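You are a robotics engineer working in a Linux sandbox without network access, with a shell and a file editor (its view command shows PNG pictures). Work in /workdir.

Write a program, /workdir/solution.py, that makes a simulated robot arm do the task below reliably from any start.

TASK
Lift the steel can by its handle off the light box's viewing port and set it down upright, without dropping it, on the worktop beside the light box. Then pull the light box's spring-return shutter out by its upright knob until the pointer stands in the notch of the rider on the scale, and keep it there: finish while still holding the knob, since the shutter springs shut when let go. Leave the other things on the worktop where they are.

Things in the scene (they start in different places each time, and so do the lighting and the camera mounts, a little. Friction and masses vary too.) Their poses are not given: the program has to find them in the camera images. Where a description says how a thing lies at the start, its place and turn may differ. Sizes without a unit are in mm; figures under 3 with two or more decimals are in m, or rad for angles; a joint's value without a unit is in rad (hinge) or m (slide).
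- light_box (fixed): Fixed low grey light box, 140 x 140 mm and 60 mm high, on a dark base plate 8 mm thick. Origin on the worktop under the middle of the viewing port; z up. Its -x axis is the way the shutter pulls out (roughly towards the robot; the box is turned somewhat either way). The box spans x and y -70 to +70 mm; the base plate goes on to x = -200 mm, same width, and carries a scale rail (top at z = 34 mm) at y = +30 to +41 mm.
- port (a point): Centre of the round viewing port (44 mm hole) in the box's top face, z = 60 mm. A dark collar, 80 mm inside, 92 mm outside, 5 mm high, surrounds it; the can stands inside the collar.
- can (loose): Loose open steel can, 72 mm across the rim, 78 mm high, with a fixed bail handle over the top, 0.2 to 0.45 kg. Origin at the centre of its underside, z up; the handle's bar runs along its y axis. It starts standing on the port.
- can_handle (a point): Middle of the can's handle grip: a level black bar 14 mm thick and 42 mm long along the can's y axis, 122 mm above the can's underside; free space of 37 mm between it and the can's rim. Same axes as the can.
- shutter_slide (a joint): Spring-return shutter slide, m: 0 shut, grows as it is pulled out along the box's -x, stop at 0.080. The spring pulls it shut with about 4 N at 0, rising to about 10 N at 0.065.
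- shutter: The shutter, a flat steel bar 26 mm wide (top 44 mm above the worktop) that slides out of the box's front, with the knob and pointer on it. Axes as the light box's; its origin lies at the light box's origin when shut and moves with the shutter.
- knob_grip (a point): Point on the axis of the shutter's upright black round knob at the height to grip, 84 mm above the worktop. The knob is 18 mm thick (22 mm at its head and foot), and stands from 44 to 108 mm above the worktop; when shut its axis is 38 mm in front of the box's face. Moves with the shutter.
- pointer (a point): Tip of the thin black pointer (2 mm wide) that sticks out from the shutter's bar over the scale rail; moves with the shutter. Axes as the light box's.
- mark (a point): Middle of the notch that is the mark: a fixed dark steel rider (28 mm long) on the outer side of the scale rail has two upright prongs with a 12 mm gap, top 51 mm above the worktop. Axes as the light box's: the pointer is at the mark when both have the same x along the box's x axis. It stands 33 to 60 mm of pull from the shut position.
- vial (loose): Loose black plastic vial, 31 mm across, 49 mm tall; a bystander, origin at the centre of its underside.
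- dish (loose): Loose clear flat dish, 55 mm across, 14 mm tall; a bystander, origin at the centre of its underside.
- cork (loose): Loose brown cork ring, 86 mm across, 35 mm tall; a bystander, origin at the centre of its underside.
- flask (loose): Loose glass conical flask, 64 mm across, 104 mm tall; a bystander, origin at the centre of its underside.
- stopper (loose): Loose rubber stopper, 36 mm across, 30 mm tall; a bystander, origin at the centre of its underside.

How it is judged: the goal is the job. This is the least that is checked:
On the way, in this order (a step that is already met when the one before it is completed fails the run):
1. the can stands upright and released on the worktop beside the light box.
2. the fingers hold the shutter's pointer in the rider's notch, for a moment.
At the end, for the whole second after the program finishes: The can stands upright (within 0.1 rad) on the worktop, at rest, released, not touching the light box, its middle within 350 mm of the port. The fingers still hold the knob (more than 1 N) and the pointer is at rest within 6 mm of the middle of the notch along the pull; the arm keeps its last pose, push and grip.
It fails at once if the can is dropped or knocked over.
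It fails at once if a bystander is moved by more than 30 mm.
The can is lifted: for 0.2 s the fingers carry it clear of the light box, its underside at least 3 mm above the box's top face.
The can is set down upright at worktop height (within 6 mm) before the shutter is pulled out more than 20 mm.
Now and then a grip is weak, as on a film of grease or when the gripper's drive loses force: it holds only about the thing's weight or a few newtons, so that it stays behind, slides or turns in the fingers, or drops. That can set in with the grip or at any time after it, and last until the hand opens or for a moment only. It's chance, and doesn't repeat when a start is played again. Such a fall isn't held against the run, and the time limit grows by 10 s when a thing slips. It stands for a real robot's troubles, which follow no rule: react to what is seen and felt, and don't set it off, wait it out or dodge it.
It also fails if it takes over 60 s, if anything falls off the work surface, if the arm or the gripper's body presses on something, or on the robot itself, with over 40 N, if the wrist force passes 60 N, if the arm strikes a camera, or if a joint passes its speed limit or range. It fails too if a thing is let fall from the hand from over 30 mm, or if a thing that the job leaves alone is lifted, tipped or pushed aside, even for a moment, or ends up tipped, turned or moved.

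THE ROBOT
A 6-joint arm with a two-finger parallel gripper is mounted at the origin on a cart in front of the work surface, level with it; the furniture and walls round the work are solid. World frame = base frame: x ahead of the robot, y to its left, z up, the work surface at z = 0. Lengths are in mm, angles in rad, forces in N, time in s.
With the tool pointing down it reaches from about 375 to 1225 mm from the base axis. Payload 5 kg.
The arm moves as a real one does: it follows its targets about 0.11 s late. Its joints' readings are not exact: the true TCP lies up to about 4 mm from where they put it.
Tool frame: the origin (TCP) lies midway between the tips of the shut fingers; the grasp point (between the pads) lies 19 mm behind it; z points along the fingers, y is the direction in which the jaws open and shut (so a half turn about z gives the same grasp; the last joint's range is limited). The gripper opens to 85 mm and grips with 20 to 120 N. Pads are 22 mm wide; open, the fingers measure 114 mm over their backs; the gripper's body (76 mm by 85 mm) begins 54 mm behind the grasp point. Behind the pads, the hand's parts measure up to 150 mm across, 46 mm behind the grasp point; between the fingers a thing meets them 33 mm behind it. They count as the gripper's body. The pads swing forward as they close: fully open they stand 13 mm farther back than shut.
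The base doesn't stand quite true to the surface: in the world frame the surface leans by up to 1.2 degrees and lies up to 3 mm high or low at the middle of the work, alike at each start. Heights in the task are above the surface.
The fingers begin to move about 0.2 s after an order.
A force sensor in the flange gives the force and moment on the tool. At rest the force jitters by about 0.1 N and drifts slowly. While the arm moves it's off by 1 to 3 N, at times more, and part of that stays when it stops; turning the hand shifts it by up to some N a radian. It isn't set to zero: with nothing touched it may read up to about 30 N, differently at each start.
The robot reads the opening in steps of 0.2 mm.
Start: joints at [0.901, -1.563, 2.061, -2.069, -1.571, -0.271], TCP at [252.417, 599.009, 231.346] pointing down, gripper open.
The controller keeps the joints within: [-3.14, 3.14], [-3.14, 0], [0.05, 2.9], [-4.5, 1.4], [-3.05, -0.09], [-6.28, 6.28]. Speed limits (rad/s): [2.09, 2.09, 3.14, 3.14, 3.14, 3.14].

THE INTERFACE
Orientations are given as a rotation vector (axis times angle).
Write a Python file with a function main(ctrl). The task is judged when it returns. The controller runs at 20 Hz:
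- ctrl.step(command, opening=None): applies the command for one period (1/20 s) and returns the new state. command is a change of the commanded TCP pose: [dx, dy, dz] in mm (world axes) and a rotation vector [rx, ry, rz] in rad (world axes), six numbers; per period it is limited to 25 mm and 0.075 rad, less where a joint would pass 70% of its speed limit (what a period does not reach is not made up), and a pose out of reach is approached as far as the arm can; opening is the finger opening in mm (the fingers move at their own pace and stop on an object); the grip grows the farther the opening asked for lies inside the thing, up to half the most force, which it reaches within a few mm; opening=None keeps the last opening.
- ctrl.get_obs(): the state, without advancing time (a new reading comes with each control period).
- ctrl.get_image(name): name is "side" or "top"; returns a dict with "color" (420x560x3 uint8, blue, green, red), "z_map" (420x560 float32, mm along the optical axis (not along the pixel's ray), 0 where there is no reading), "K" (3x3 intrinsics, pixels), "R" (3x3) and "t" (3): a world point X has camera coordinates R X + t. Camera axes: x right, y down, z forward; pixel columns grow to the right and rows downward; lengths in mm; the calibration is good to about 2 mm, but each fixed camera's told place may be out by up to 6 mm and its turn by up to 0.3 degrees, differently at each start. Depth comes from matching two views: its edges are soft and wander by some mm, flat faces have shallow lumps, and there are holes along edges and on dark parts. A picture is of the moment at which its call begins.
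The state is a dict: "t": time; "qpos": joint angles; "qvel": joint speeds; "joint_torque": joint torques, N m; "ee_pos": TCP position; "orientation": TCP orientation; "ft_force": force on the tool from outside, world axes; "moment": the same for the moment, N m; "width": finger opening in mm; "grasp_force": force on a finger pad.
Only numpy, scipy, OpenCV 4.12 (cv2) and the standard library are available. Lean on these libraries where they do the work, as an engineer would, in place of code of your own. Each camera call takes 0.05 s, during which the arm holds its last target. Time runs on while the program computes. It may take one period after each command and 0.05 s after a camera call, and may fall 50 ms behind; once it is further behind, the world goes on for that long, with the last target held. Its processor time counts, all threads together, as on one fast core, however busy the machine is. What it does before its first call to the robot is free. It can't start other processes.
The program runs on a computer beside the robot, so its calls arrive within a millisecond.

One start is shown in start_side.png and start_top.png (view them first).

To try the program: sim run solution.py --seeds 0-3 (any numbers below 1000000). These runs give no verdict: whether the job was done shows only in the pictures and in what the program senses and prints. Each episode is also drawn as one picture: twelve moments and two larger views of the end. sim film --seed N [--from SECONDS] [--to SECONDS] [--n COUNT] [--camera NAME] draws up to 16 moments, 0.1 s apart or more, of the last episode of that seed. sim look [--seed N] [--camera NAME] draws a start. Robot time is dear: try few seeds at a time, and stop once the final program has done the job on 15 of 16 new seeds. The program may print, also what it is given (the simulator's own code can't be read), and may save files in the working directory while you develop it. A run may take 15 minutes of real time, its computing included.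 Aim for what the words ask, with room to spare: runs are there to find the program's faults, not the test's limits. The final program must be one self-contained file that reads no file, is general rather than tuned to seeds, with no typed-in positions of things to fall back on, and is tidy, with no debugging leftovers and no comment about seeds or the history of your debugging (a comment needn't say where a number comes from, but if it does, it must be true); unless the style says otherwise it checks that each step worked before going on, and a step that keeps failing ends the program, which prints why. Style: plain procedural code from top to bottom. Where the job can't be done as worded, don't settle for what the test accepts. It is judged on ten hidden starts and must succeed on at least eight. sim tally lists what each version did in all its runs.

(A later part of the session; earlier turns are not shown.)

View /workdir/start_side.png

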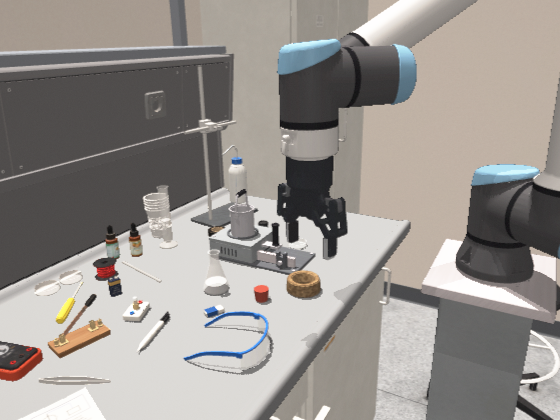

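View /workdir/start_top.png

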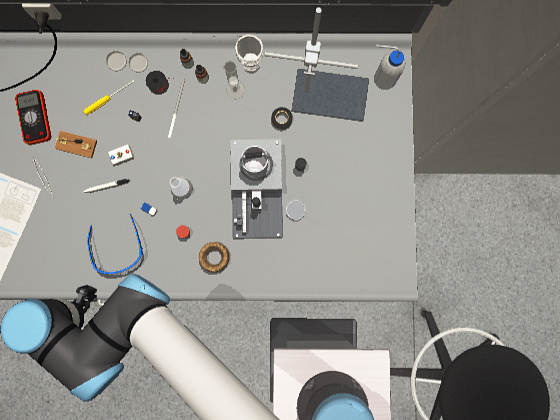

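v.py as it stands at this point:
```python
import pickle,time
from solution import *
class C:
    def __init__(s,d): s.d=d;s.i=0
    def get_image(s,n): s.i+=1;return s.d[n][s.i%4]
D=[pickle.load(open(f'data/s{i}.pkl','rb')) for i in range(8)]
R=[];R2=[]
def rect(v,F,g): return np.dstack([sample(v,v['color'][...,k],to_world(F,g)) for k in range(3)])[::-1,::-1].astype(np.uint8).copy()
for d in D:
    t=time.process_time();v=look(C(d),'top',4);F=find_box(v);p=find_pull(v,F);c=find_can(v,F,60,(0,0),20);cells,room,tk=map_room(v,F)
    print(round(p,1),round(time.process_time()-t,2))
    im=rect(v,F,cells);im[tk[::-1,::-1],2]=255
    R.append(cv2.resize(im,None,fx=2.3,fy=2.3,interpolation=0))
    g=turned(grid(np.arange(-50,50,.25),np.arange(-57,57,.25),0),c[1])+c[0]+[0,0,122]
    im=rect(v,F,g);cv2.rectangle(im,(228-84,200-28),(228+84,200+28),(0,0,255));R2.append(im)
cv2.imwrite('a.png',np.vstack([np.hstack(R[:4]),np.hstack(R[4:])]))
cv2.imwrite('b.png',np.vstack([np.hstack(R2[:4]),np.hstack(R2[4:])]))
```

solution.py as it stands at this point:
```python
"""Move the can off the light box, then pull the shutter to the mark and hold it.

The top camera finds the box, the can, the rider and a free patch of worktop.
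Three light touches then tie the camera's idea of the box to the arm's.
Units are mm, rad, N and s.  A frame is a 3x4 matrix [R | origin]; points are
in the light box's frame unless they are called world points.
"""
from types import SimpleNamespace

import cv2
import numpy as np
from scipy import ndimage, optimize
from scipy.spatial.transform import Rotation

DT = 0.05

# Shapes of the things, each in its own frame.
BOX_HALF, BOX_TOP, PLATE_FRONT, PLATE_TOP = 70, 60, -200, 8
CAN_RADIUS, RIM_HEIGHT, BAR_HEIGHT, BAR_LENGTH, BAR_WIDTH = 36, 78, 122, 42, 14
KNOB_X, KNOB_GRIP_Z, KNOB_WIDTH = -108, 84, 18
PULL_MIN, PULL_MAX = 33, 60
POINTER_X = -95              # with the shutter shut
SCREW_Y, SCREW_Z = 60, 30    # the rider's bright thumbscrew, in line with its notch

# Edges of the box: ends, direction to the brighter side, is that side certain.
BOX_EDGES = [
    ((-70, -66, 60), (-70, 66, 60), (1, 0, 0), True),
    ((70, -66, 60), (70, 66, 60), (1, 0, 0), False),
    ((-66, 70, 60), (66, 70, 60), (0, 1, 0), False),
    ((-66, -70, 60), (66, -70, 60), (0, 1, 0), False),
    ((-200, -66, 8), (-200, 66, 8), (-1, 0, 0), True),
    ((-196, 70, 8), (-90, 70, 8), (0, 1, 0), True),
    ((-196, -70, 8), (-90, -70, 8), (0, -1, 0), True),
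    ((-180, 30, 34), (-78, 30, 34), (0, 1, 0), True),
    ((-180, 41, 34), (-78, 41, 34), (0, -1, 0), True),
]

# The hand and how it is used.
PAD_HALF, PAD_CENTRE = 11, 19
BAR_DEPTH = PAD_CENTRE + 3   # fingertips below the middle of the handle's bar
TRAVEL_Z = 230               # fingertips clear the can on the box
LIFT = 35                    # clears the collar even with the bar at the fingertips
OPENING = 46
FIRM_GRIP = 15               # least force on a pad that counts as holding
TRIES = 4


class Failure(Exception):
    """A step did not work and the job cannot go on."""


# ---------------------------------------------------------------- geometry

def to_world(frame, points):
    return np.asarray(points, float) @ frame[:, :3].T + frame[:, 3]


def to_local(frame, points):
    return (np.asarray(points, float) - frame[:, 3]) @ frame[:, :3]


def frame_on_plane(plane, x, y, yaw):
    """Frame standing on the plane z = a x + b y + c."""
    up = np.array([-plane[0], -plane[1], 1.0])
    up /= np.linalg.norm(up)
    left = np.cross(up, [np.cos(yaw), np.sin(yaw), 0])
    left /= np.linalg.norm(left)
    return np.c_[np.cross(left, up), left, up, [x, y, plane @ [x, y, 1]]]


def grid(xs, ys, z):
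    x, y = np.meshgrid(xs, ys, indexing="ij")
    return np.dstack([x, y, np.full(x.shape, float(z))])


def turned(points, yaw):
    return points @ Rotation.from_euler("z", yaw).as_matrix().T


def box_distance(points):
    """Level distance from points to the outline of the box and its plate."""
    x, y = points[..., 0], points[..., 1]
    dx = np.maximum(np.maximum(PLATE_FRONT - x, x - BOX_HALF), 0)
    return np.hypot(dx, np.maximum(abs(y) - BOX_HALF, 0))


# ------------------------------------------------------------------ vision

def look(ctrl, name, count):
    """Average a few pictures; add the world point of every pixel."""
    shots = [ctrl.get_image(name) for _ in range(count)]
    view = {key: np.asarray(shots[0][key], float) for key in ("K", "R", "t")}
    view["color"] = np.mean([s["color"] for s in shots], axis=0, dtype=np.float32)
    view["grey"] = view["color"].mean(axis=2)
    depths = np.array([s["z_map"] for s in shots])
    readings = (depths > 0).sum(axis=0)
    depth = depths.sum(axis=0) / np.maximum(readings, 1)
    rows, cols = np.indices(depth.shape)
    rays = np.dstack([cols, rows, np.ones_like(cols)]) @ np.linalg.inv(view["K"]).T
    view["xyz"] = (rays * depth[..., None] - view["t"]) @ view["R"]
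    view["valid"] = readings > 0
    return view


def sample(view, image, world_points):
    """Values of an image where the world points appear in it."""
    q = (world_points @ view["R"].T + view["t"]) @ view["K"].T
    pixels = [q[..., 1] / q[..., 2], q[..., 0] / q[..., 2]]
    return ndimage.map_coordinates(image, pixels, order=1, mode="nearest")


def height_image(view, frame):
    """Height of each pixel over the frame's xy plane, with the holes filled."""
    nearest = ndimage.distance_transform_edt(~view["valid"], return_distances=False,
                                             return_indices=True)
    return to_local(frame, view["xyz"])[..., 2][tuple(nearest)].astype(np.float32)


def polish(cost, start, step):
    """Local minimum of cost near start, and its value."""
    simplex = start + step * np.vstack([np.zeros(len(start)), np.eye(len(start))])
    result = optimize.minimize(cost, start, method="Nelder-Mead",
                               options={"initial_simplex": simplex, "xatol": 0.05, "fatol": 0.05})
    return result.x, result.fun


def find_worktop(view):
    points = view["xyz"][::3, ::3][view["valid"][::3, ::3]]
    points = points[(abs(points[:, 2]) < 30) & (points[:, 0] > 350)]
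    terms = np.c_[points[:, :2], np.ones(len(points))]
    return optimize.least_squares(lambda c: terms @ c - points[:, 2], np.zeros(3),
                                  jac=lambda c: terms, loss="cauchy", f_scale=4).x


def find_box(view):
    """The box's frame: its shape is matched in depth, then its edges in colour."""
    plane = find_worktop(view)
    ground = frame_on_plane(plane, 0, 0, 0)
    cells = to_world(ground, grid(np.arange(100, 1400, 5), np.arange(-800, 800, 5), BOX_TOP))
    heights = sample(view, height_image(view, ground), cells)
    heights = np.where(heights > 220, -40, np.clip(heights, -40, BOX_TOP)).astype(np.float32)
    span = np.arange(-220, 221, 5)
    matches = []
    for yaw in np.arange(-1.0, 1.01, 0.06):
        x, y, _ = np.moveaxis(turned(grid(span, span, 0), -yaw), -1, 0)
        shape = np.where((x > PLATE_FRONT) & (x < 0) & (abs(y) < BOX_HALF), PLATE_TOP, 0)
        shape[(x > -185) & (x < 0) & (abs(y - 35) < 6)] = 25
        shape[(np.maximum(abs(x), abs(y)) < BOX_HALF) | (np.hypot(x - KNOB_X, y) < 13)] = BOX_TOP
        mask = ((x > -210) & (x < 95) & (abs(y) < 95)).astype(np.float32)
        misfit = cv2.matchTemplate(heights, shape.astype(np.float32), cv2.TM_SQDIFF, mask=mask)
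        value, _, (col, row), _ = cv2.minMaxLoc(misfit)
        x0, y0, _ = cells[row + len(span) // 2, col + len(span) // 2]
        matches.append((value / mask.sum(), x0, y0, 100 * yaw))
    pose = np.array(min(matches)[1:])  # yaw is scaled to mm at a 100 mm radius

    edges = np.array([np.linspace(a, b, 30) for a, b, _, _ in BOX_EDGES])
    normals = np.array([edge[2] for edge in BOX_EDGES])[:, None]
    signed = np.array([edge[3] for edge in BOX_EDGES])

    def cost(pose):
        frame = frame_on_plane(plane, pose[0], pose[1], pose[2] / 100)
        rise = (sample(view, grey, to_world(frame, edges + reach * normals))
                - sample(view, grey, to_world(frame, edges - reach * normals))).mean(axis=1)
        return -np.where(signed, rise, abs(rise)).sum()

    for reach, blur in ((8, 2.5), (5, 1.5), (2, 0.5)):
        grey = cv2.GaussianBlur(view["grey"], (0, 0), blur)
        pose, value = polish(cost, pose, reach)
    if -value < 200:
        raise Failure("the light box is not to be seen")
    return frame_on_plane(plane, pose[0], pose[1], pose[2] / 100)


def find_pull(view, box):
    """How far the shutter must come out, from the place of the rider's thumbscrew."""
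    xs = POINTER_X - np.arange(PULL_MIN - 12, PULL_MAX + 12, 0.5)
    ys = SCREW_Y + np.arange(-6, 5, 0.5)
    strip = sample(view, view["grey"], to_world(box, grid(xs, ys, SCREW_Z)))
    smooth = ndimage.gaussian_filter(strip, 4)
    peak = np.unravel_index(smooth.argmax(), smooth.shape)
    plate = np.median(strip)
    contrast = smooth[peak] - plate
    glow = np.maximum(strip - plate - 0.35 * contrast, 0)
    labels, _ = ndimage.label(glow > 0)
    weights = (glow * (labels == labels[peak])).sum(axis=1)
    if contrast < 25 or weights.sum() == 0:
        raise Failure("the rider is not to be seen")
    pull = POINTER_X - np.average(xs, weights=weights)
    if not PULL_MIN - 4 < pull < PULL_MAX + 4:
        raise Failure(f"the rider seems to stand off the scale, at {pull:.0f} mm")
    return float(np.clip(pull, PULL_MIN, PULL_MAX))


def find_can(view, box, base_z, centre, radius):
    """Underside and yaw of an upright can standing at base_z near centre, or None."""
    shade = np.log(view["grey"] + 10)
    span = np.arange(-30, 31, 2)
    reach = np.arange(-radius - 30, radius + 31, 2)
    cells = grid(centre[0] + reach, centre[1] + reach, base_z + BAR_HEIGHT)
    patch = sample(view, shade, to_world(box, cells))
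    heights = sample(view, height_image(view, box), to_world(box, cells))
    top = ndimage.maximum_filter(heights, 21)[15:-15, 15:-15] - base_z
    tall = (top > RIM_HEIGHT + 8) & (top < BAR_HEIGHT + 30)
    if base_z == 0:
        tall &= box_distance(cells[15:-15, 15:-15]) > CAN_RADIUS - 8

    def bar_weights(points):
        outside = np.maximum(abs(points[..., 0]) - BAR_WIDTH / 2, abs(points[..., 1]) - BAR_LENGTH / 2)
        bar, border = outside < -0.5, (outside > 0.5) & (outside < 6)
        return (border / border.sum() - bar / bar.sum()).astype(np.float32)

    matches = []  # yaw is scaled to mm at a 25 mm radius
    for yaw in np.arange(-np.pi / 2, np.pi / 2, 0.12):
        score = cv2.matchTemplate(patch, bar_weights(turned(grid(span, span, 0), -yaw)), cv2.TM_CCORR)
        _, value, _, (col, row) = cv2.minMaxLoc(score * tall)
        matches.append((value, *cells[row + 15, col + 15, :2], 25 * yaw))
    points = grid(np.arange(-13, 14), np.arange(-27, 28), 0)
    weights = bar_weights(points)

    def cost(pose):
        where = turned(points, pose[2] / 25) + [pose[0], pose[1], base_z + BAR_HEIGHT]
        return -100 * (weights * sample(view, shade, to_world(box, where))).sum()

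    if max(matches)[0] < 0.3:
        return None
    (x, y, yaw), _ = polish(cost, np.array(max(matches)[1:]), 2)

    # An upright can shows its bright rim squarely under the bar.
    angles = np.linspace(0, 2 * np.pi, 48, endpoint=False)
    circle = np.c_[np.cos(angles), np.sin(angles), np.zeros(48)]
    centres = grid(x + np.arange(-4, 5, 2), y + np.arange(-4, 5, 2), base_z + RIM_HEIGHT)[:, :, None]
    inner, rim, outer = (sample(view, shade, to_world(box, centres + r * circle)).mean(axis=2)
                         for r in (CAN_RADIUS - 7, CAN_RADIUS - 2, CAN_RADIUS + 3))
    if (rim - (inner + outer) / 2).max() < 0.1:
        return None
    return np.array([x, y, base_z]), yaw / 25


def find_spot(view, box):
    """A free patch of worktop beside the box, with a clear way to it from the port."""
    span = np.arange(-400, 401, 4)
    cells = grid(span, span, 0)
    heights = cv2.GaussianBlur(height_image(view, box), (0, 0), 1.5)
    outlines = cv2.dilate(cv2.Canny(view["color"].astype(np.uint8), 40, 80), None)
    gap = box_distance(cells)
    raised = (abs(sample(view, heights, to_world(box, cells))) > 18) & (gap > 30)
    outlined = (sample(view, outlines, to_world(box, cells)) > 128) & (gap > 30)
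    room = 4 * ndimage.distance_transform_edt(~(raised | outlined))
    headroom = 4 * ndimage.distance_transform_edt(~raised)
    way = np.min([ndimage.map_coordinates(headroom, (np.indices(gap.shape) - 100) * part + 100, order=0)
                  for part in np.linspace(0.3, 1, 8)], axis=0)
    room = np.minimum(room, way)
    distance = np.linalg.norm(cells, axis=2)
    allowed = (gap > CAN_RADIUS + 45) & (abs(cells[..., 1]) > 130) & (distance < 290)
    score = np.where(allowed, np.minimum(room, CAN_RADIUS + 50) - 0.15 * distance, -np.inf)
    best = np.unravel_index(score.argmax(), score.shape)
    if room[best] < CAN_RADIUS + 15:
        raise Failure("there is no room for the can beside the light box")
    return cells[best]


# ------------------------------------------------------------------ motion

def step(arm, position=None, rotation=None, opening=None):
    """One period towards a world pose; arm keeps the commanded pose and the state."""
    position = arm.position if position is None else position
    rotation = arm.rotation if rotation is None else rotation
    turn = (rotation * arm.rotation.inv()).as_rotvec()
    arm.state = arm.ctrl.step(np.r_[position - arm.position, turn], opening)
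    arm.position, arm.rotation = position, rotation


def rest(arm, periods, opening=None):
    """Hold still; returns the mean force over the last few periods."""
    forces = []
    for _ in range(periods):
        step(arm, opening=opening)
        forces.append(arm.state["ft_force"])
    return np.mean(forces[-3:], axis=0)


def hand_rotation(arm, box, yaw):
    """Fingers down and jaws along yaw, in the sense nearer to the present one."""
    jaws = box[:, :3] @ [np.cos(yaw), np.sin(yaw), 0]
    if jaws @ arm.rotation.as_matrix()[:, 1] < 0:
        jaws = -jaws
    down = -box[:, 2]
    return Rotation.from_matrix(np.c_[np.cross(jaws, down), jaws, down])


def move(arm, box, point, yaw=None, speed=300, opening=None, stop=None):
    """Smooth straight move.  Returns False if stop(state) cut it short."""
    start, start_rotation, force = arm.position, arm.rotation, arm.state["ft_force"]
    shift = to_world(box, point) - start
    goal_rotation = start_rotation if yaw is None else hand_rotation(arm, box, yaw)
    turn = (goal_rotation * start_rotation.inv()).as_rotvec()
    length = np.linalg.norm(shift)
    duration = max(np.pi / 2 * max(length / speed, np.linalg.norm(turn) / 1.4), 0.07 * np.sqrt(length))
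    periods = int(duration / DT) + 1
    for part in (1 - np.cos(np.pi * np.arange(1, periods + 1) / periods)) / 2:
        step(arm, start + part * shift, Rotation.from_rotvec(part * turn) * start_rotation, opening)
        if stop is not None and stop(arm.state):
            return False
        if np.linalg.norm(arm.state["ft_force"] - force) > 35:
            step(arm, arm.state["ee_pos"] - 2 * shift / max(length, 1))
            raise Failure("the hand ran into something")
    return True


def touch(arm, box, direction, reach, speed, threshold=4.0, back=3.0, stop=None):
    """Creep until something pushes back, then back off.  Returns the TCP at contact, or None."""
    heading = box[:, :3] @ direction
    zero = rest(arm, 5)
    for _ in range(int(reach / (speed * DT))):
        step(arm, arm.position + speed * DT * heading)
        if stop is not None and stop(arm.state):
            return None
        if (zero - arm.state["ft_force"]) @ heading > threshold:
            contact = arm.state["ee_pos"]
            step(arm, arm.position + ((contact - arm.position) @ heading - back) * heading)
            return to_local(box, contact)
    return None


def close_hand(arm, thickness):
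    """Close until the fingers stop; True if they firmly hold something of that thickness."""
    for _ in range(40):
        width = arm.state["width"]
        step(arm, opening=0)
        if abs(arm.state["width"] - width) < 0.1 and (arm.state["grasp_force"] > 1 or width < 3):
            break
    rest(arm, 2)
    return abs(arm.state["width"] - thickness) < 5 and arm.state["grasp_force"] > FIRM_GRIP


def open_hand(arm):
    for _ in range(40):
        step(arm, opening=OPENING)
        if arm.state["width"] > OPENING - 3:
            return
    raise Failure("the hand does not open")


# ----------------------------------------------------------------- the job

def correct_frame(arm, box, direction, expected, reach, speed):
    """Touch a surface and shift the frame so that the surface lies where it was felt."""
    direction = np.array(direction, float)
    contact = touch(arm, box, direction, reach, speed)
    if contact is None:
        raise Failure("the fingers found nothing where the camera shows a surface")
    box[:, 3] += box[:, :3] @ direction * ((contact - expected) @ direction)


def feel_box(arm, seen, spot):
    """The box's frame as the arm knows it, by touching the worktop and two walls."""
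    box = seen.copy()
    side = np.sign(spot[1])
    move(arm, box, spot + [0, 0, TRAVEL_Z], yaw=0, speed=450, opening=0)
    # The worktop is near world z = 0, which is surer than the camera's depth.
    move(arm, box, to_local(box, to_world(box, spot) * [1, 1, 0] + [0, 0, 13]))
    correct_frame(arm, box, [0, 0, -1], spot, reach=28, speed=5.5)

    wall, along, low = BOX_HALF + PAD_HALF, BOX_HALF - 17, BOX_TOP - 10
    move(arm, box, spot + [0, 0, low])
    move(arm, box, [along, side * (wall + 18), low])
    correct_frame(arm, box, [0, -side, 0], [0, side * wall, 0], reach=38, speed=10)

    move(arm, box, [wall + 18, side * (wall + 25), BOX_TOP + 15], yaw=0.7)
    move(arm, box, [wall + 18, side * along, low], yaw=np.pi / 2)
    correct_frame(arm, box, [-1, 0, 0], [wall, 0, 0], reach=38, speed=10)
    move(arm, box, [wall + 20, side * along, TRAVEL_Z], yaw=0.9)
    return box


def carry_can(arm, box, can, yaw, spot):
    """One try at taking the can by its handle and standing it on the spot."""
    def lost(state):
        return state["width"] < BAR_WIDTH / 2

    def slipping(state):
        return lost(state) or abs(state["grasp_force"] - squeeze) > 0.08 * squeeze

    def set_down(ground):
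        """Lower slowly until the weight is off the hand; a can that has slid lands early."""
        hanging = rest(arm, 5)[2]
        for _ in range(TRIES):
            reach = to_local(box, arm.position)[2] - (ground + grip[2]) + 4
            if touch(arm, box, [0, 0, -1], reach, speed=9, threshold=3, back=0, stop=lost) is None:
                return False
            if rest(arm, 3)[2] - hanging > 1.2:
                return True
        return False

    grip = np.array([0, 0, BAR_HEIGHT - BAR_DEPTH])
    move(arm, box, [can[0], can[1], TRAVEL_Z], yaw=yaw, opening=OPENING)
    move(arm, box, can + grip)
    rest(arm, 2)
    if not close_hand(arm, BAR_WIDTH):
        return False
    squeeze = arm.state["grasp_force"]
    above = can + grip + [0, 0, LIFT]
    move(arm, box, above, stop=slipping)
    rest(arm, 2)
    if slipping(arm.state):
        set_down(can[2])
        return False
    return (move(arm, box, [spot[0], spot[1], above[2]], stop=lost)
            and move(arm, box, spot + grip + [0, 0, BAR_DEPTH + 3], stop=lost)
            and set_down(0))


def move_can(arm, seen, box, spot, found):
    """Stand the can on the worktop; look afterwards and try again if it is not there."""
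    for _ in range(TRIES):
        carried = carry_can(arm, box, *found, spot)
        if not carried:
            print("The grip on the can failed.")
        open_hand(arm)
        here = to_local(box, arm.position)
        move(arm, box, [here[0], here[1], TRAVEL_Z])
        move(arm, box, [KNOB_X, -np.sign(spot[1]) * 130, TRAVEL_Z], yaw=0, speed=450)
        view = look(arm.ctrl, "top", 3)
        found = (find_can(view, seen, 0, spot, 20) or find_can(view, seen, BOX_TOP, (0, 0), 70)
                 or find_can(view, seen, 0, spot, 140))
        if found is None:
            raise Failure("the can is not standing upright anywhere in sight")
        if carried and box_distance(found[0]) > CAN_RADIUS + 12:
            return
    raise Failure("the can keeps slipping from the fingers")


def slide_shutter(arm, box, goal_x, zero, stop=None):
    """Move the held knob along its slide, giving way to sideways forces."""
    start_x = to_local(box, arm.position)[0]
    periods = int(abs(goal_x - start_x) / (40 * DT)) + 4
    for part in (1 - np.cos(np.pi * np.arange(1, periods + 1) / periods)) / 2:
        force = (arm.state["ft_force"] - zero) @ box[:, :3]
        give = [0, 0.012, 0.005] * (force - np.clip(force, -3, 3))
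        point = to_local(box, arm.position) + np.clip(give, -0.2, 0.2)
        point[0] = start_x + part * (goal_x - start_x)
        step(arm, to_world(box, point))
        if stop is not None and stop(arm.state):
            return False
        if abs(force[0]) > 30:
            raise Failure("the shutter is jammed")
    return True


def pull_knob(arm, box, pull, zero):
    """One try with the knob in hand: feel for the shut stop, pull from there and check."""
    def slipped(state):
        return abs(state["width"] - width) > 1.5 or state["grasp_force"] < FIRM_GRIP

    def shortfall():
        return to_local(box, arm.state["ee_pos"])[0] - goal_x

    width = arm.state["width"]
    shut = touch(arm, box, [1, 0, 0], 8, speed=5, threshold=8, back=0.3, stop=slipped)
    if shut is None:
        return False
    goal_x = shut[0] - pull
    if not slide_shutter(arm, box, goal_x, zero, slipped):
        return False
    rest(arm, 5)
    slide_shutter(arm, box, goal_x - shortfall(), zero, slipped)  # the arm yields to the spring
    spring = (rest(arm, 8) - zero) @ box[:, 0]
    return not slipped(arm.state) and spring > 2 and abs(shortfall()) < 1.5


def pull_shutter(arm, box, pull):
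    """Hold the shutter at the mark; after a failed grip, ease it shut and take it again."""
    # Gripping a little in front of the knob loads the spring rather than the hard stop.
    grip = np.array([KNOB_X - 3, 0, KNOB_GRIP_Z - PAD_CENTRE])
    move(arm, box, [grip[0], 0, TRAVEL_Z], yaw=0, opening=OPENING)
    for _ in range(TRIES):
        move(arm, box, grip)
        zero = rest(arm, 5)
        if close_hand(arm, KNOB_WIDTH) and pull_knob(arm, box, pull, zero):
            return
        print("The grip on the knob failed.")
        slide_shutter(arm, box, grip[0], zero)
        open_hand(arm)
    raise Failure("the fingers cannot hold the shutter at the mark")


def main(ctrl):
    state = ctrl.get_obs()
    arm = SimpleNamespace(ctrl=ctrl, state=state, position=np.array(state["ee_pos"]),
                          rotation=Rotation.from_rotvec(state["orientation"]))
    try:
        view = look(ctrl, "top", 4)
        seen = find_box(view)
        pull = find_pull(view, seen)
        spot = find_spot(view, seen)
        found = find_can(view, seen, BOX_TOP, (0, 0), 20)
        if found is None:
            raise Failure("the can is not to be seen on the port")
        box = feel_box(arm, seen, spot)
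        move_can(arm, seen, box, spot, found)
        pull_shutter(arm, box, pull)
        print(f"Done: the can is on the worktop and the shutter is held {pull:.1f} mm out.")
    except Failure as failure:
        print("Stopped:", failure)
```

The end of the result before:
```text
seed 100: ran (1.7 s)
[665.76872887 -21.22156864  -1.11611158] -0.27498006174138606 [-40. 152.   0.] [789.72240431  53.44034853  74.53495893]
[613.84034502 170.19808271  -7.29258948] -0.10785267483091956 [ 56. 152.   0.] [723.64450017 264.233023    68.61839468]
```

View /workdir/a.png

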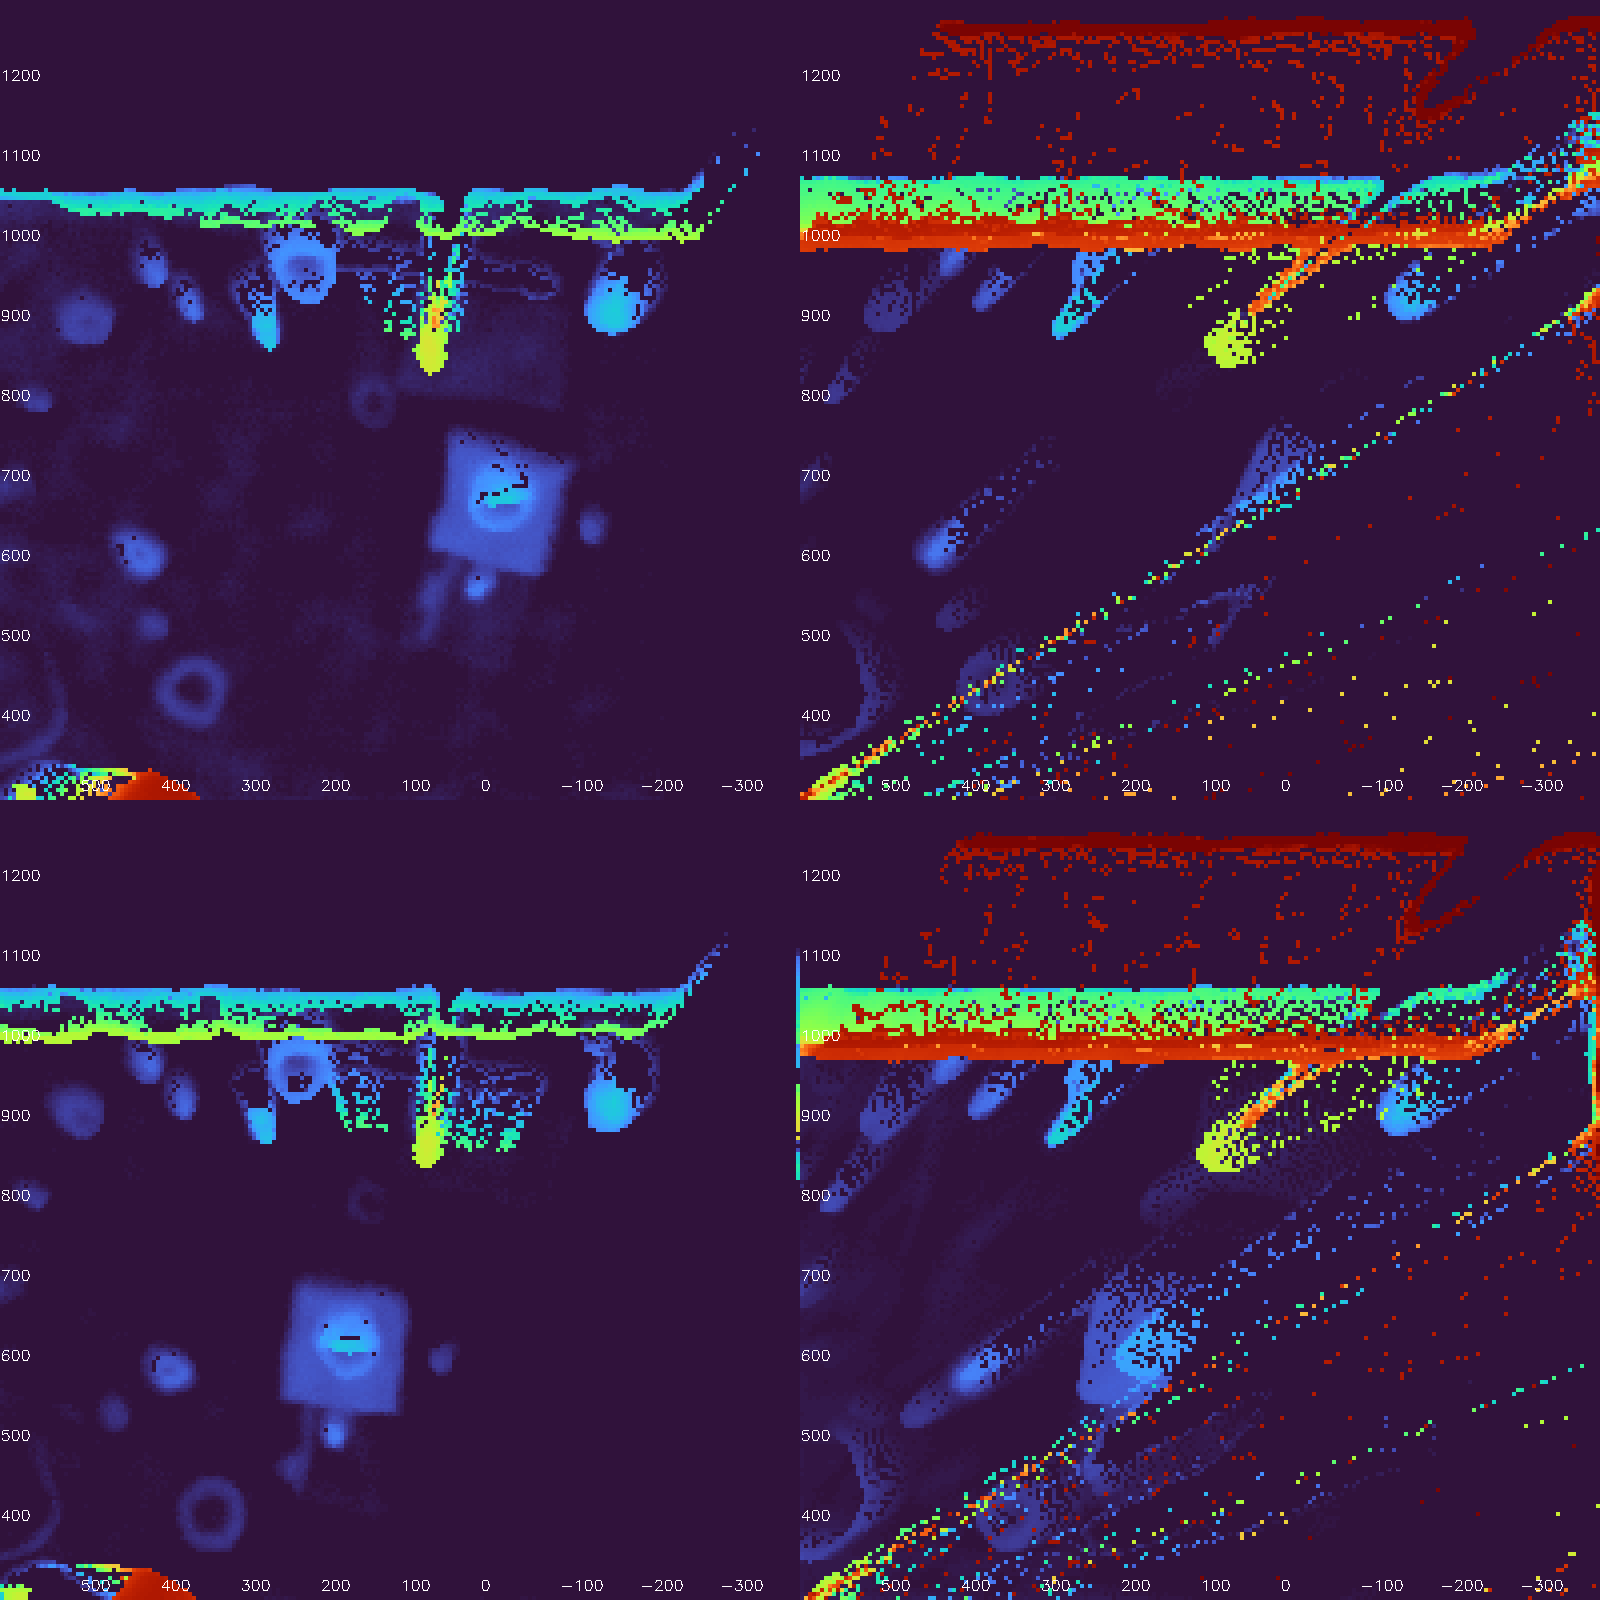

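```bash
cd /workdir; python3 - <<'E'
s=open('solution.py').read()
a=s.index("    wall, along, low =");b=s.index("def carry_can")
s=s[:a]+'''    # Both walls are touched at a front corner, with the edges of the pads.
    wall, low = BOX_HALF + PAD_HALF, BOX_TOP - 8
    clear, corner = wall + 20, BOX_HALF - 2
    move(arm, box, spot + [0, 0, low])
    move(arm, box, [13 - BOX_HALF, side * clear, low])
    correct_frame(arm, box, [0, -side, 0], [0, side * wall, 0], reach=40, speed=10)

    move(arm, box, [-clear, side * (clear + 5), BOX_TOP + 15], yaw=side * 1.55)
    move(arm, box, [-clear, side * corner, low], yaw=np.pi / 2)
    correct_frame(arm, box, [1, 0, 0], [-wall, 0, 0], reach=40, speed=10)
    move(arm, box, [-clear, side * corner, TRAVEL_Z])
    return box


'''+s[b:]
s=s.replace('''    allowed = (gap > CAN_RADIUS + 45) & (abs(cells[..., 1]) > 130) & (distance < 290)
''','''    points = to_local(box, view["xyz"][view["valid"]])
    towering = points[points[:, 2] > BOX_TOP + BAR_HEIGHT + 30, :2]
    wrist_room, _ = spatial.cKDTree(towering[::3]).query(cells[..., :2], distance_upper_bound=WRIST_ROOM)
    allowed = ((gap > CAN_RADIUS + 45) & (abs(cells[..., 1]) > 130) & (distance < 290)
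               & (wrist_room >= WRIST_ROOM))
''')
s=s.replace("    if room[best] < CAN_RADIUS + 15:","    if not allowed[best] or room[best] < CAN_RADIUS + 20:")
s=s.replace("import ndimage, optimize","import ndimage, optimize, spatial").replace("OPENING = 46\n","WRIST_ROOM = 120             # level distance kept from tall things\nOPENING = 46\n")
s=s.replace("def rest(arm, periods, opening=None):","def rest(arm, periods):").replace("        step(arm, opening=opening)\n        forces","        step(arm)\n        forces")
open('solution.py','w').write(s)
E
cat > v3.py <<'E'
import pickle,time
from solution import *
class C:
    def __init__(s,d): s.d=d;s.i=0
    def get_image(s,n): s.i+=1;return s.d[n][s.i%4]
for i in range(9):
  v=look(C(pickle.load(open(f'data/s{i}.pkl','rb'))),'top',4);F=find_box(v);t=time.time();s=find_spot(v,F);print(s,to_world(F,s).round(),round(time.time()-t,2))
E
python3 v3.py
sed 's/^    box\[:, 3\] += .*/&; print("err",round((contact-expected)@abs(direction),1))/; s/^    goal_x = shut\[0\] - pull/&; print("shut",shut.round(1))/; s/^        if found is None:$/        print(found)\n&/' solution.py | cat - wrap.txt > dev.py; sim run dev.py --seeds 100;sim run dev.py --seeds 1; sim film --seed 101 --from 17.5 --to 20.5 --n 12
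```

```text
[  0. 152.   0.] [581. 170.  -1.] 0.12
[  0. 152.   0.] [646. 133.  -5.] 0.14
[  0. 152.   0.] [637. 150.   8.] 0.13
[  0. 152.   0.] [630.  83.  -1.] 0.15
[-24. 152.   0.] [668. 124.   4.] 0.15
[ 56. 152.   0.] [686. 315.  -6.] 0.14
[  0. 152.   0.] [659. 267.   1.] 0.17
[  0. 152.   0.] [600. 230.   4.] 0.08
[-40. 152.   0.] [669. 136.  -0.] 0.19
seed 100: ran (33.06 s, 0.56 s of it while the program computed)
  peaks (forces smoothed over 0.04 s; joint_speed as a share of its limit): {'wrist_N': 14.24, 'joint_speed': 0.42}
  printed:
    (array([ 1.79597335,  0.43137638, 60.        ]), np.float64(0.5929882450349769))
    err -0.5
    err 7.7
    err 4.2
    (array([-38.36906536, 150.90150531,   0.        ]), np.float64(1.007993299136497))
    shut [-108.2   -0.    65.3]
    Done: the can is on the worktop and the shutter is held 33.0 mm out.
    data/run_92250176.pkl
seed 100 drawn, picture: /workdir/pics/film_29_100.png
1 run
seed 1: ran (35.69 s, 0.44 s of it while the program computed)
  peaks (forces smoothed over 0.04 s; joint_speed as a share of its limit): {'wrist_N': 18.81, 'joint_speed': 0.44}
  printed:
    (array([ 0.52095402, -0.20966984, 60.        ]), np.float64(0.2599069260244994))
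    err 0.3
    err -12.2
    err 3.8
    (array([ -0.65461802, 151.2409993 ,   0.        ]), np.float64(0.26670666299008233))
    shut [-1.081e+02 -1.000e-01  6.520e+01]
    Done: the can is on the worktop and the shutter is held 51.2 mm out.
    data/run_92251204.pkl
seed 1 drawn, picture: /workdir/pics/film_30_1.png
1 run
picture: /workdir/pics/part_0_101.png
```

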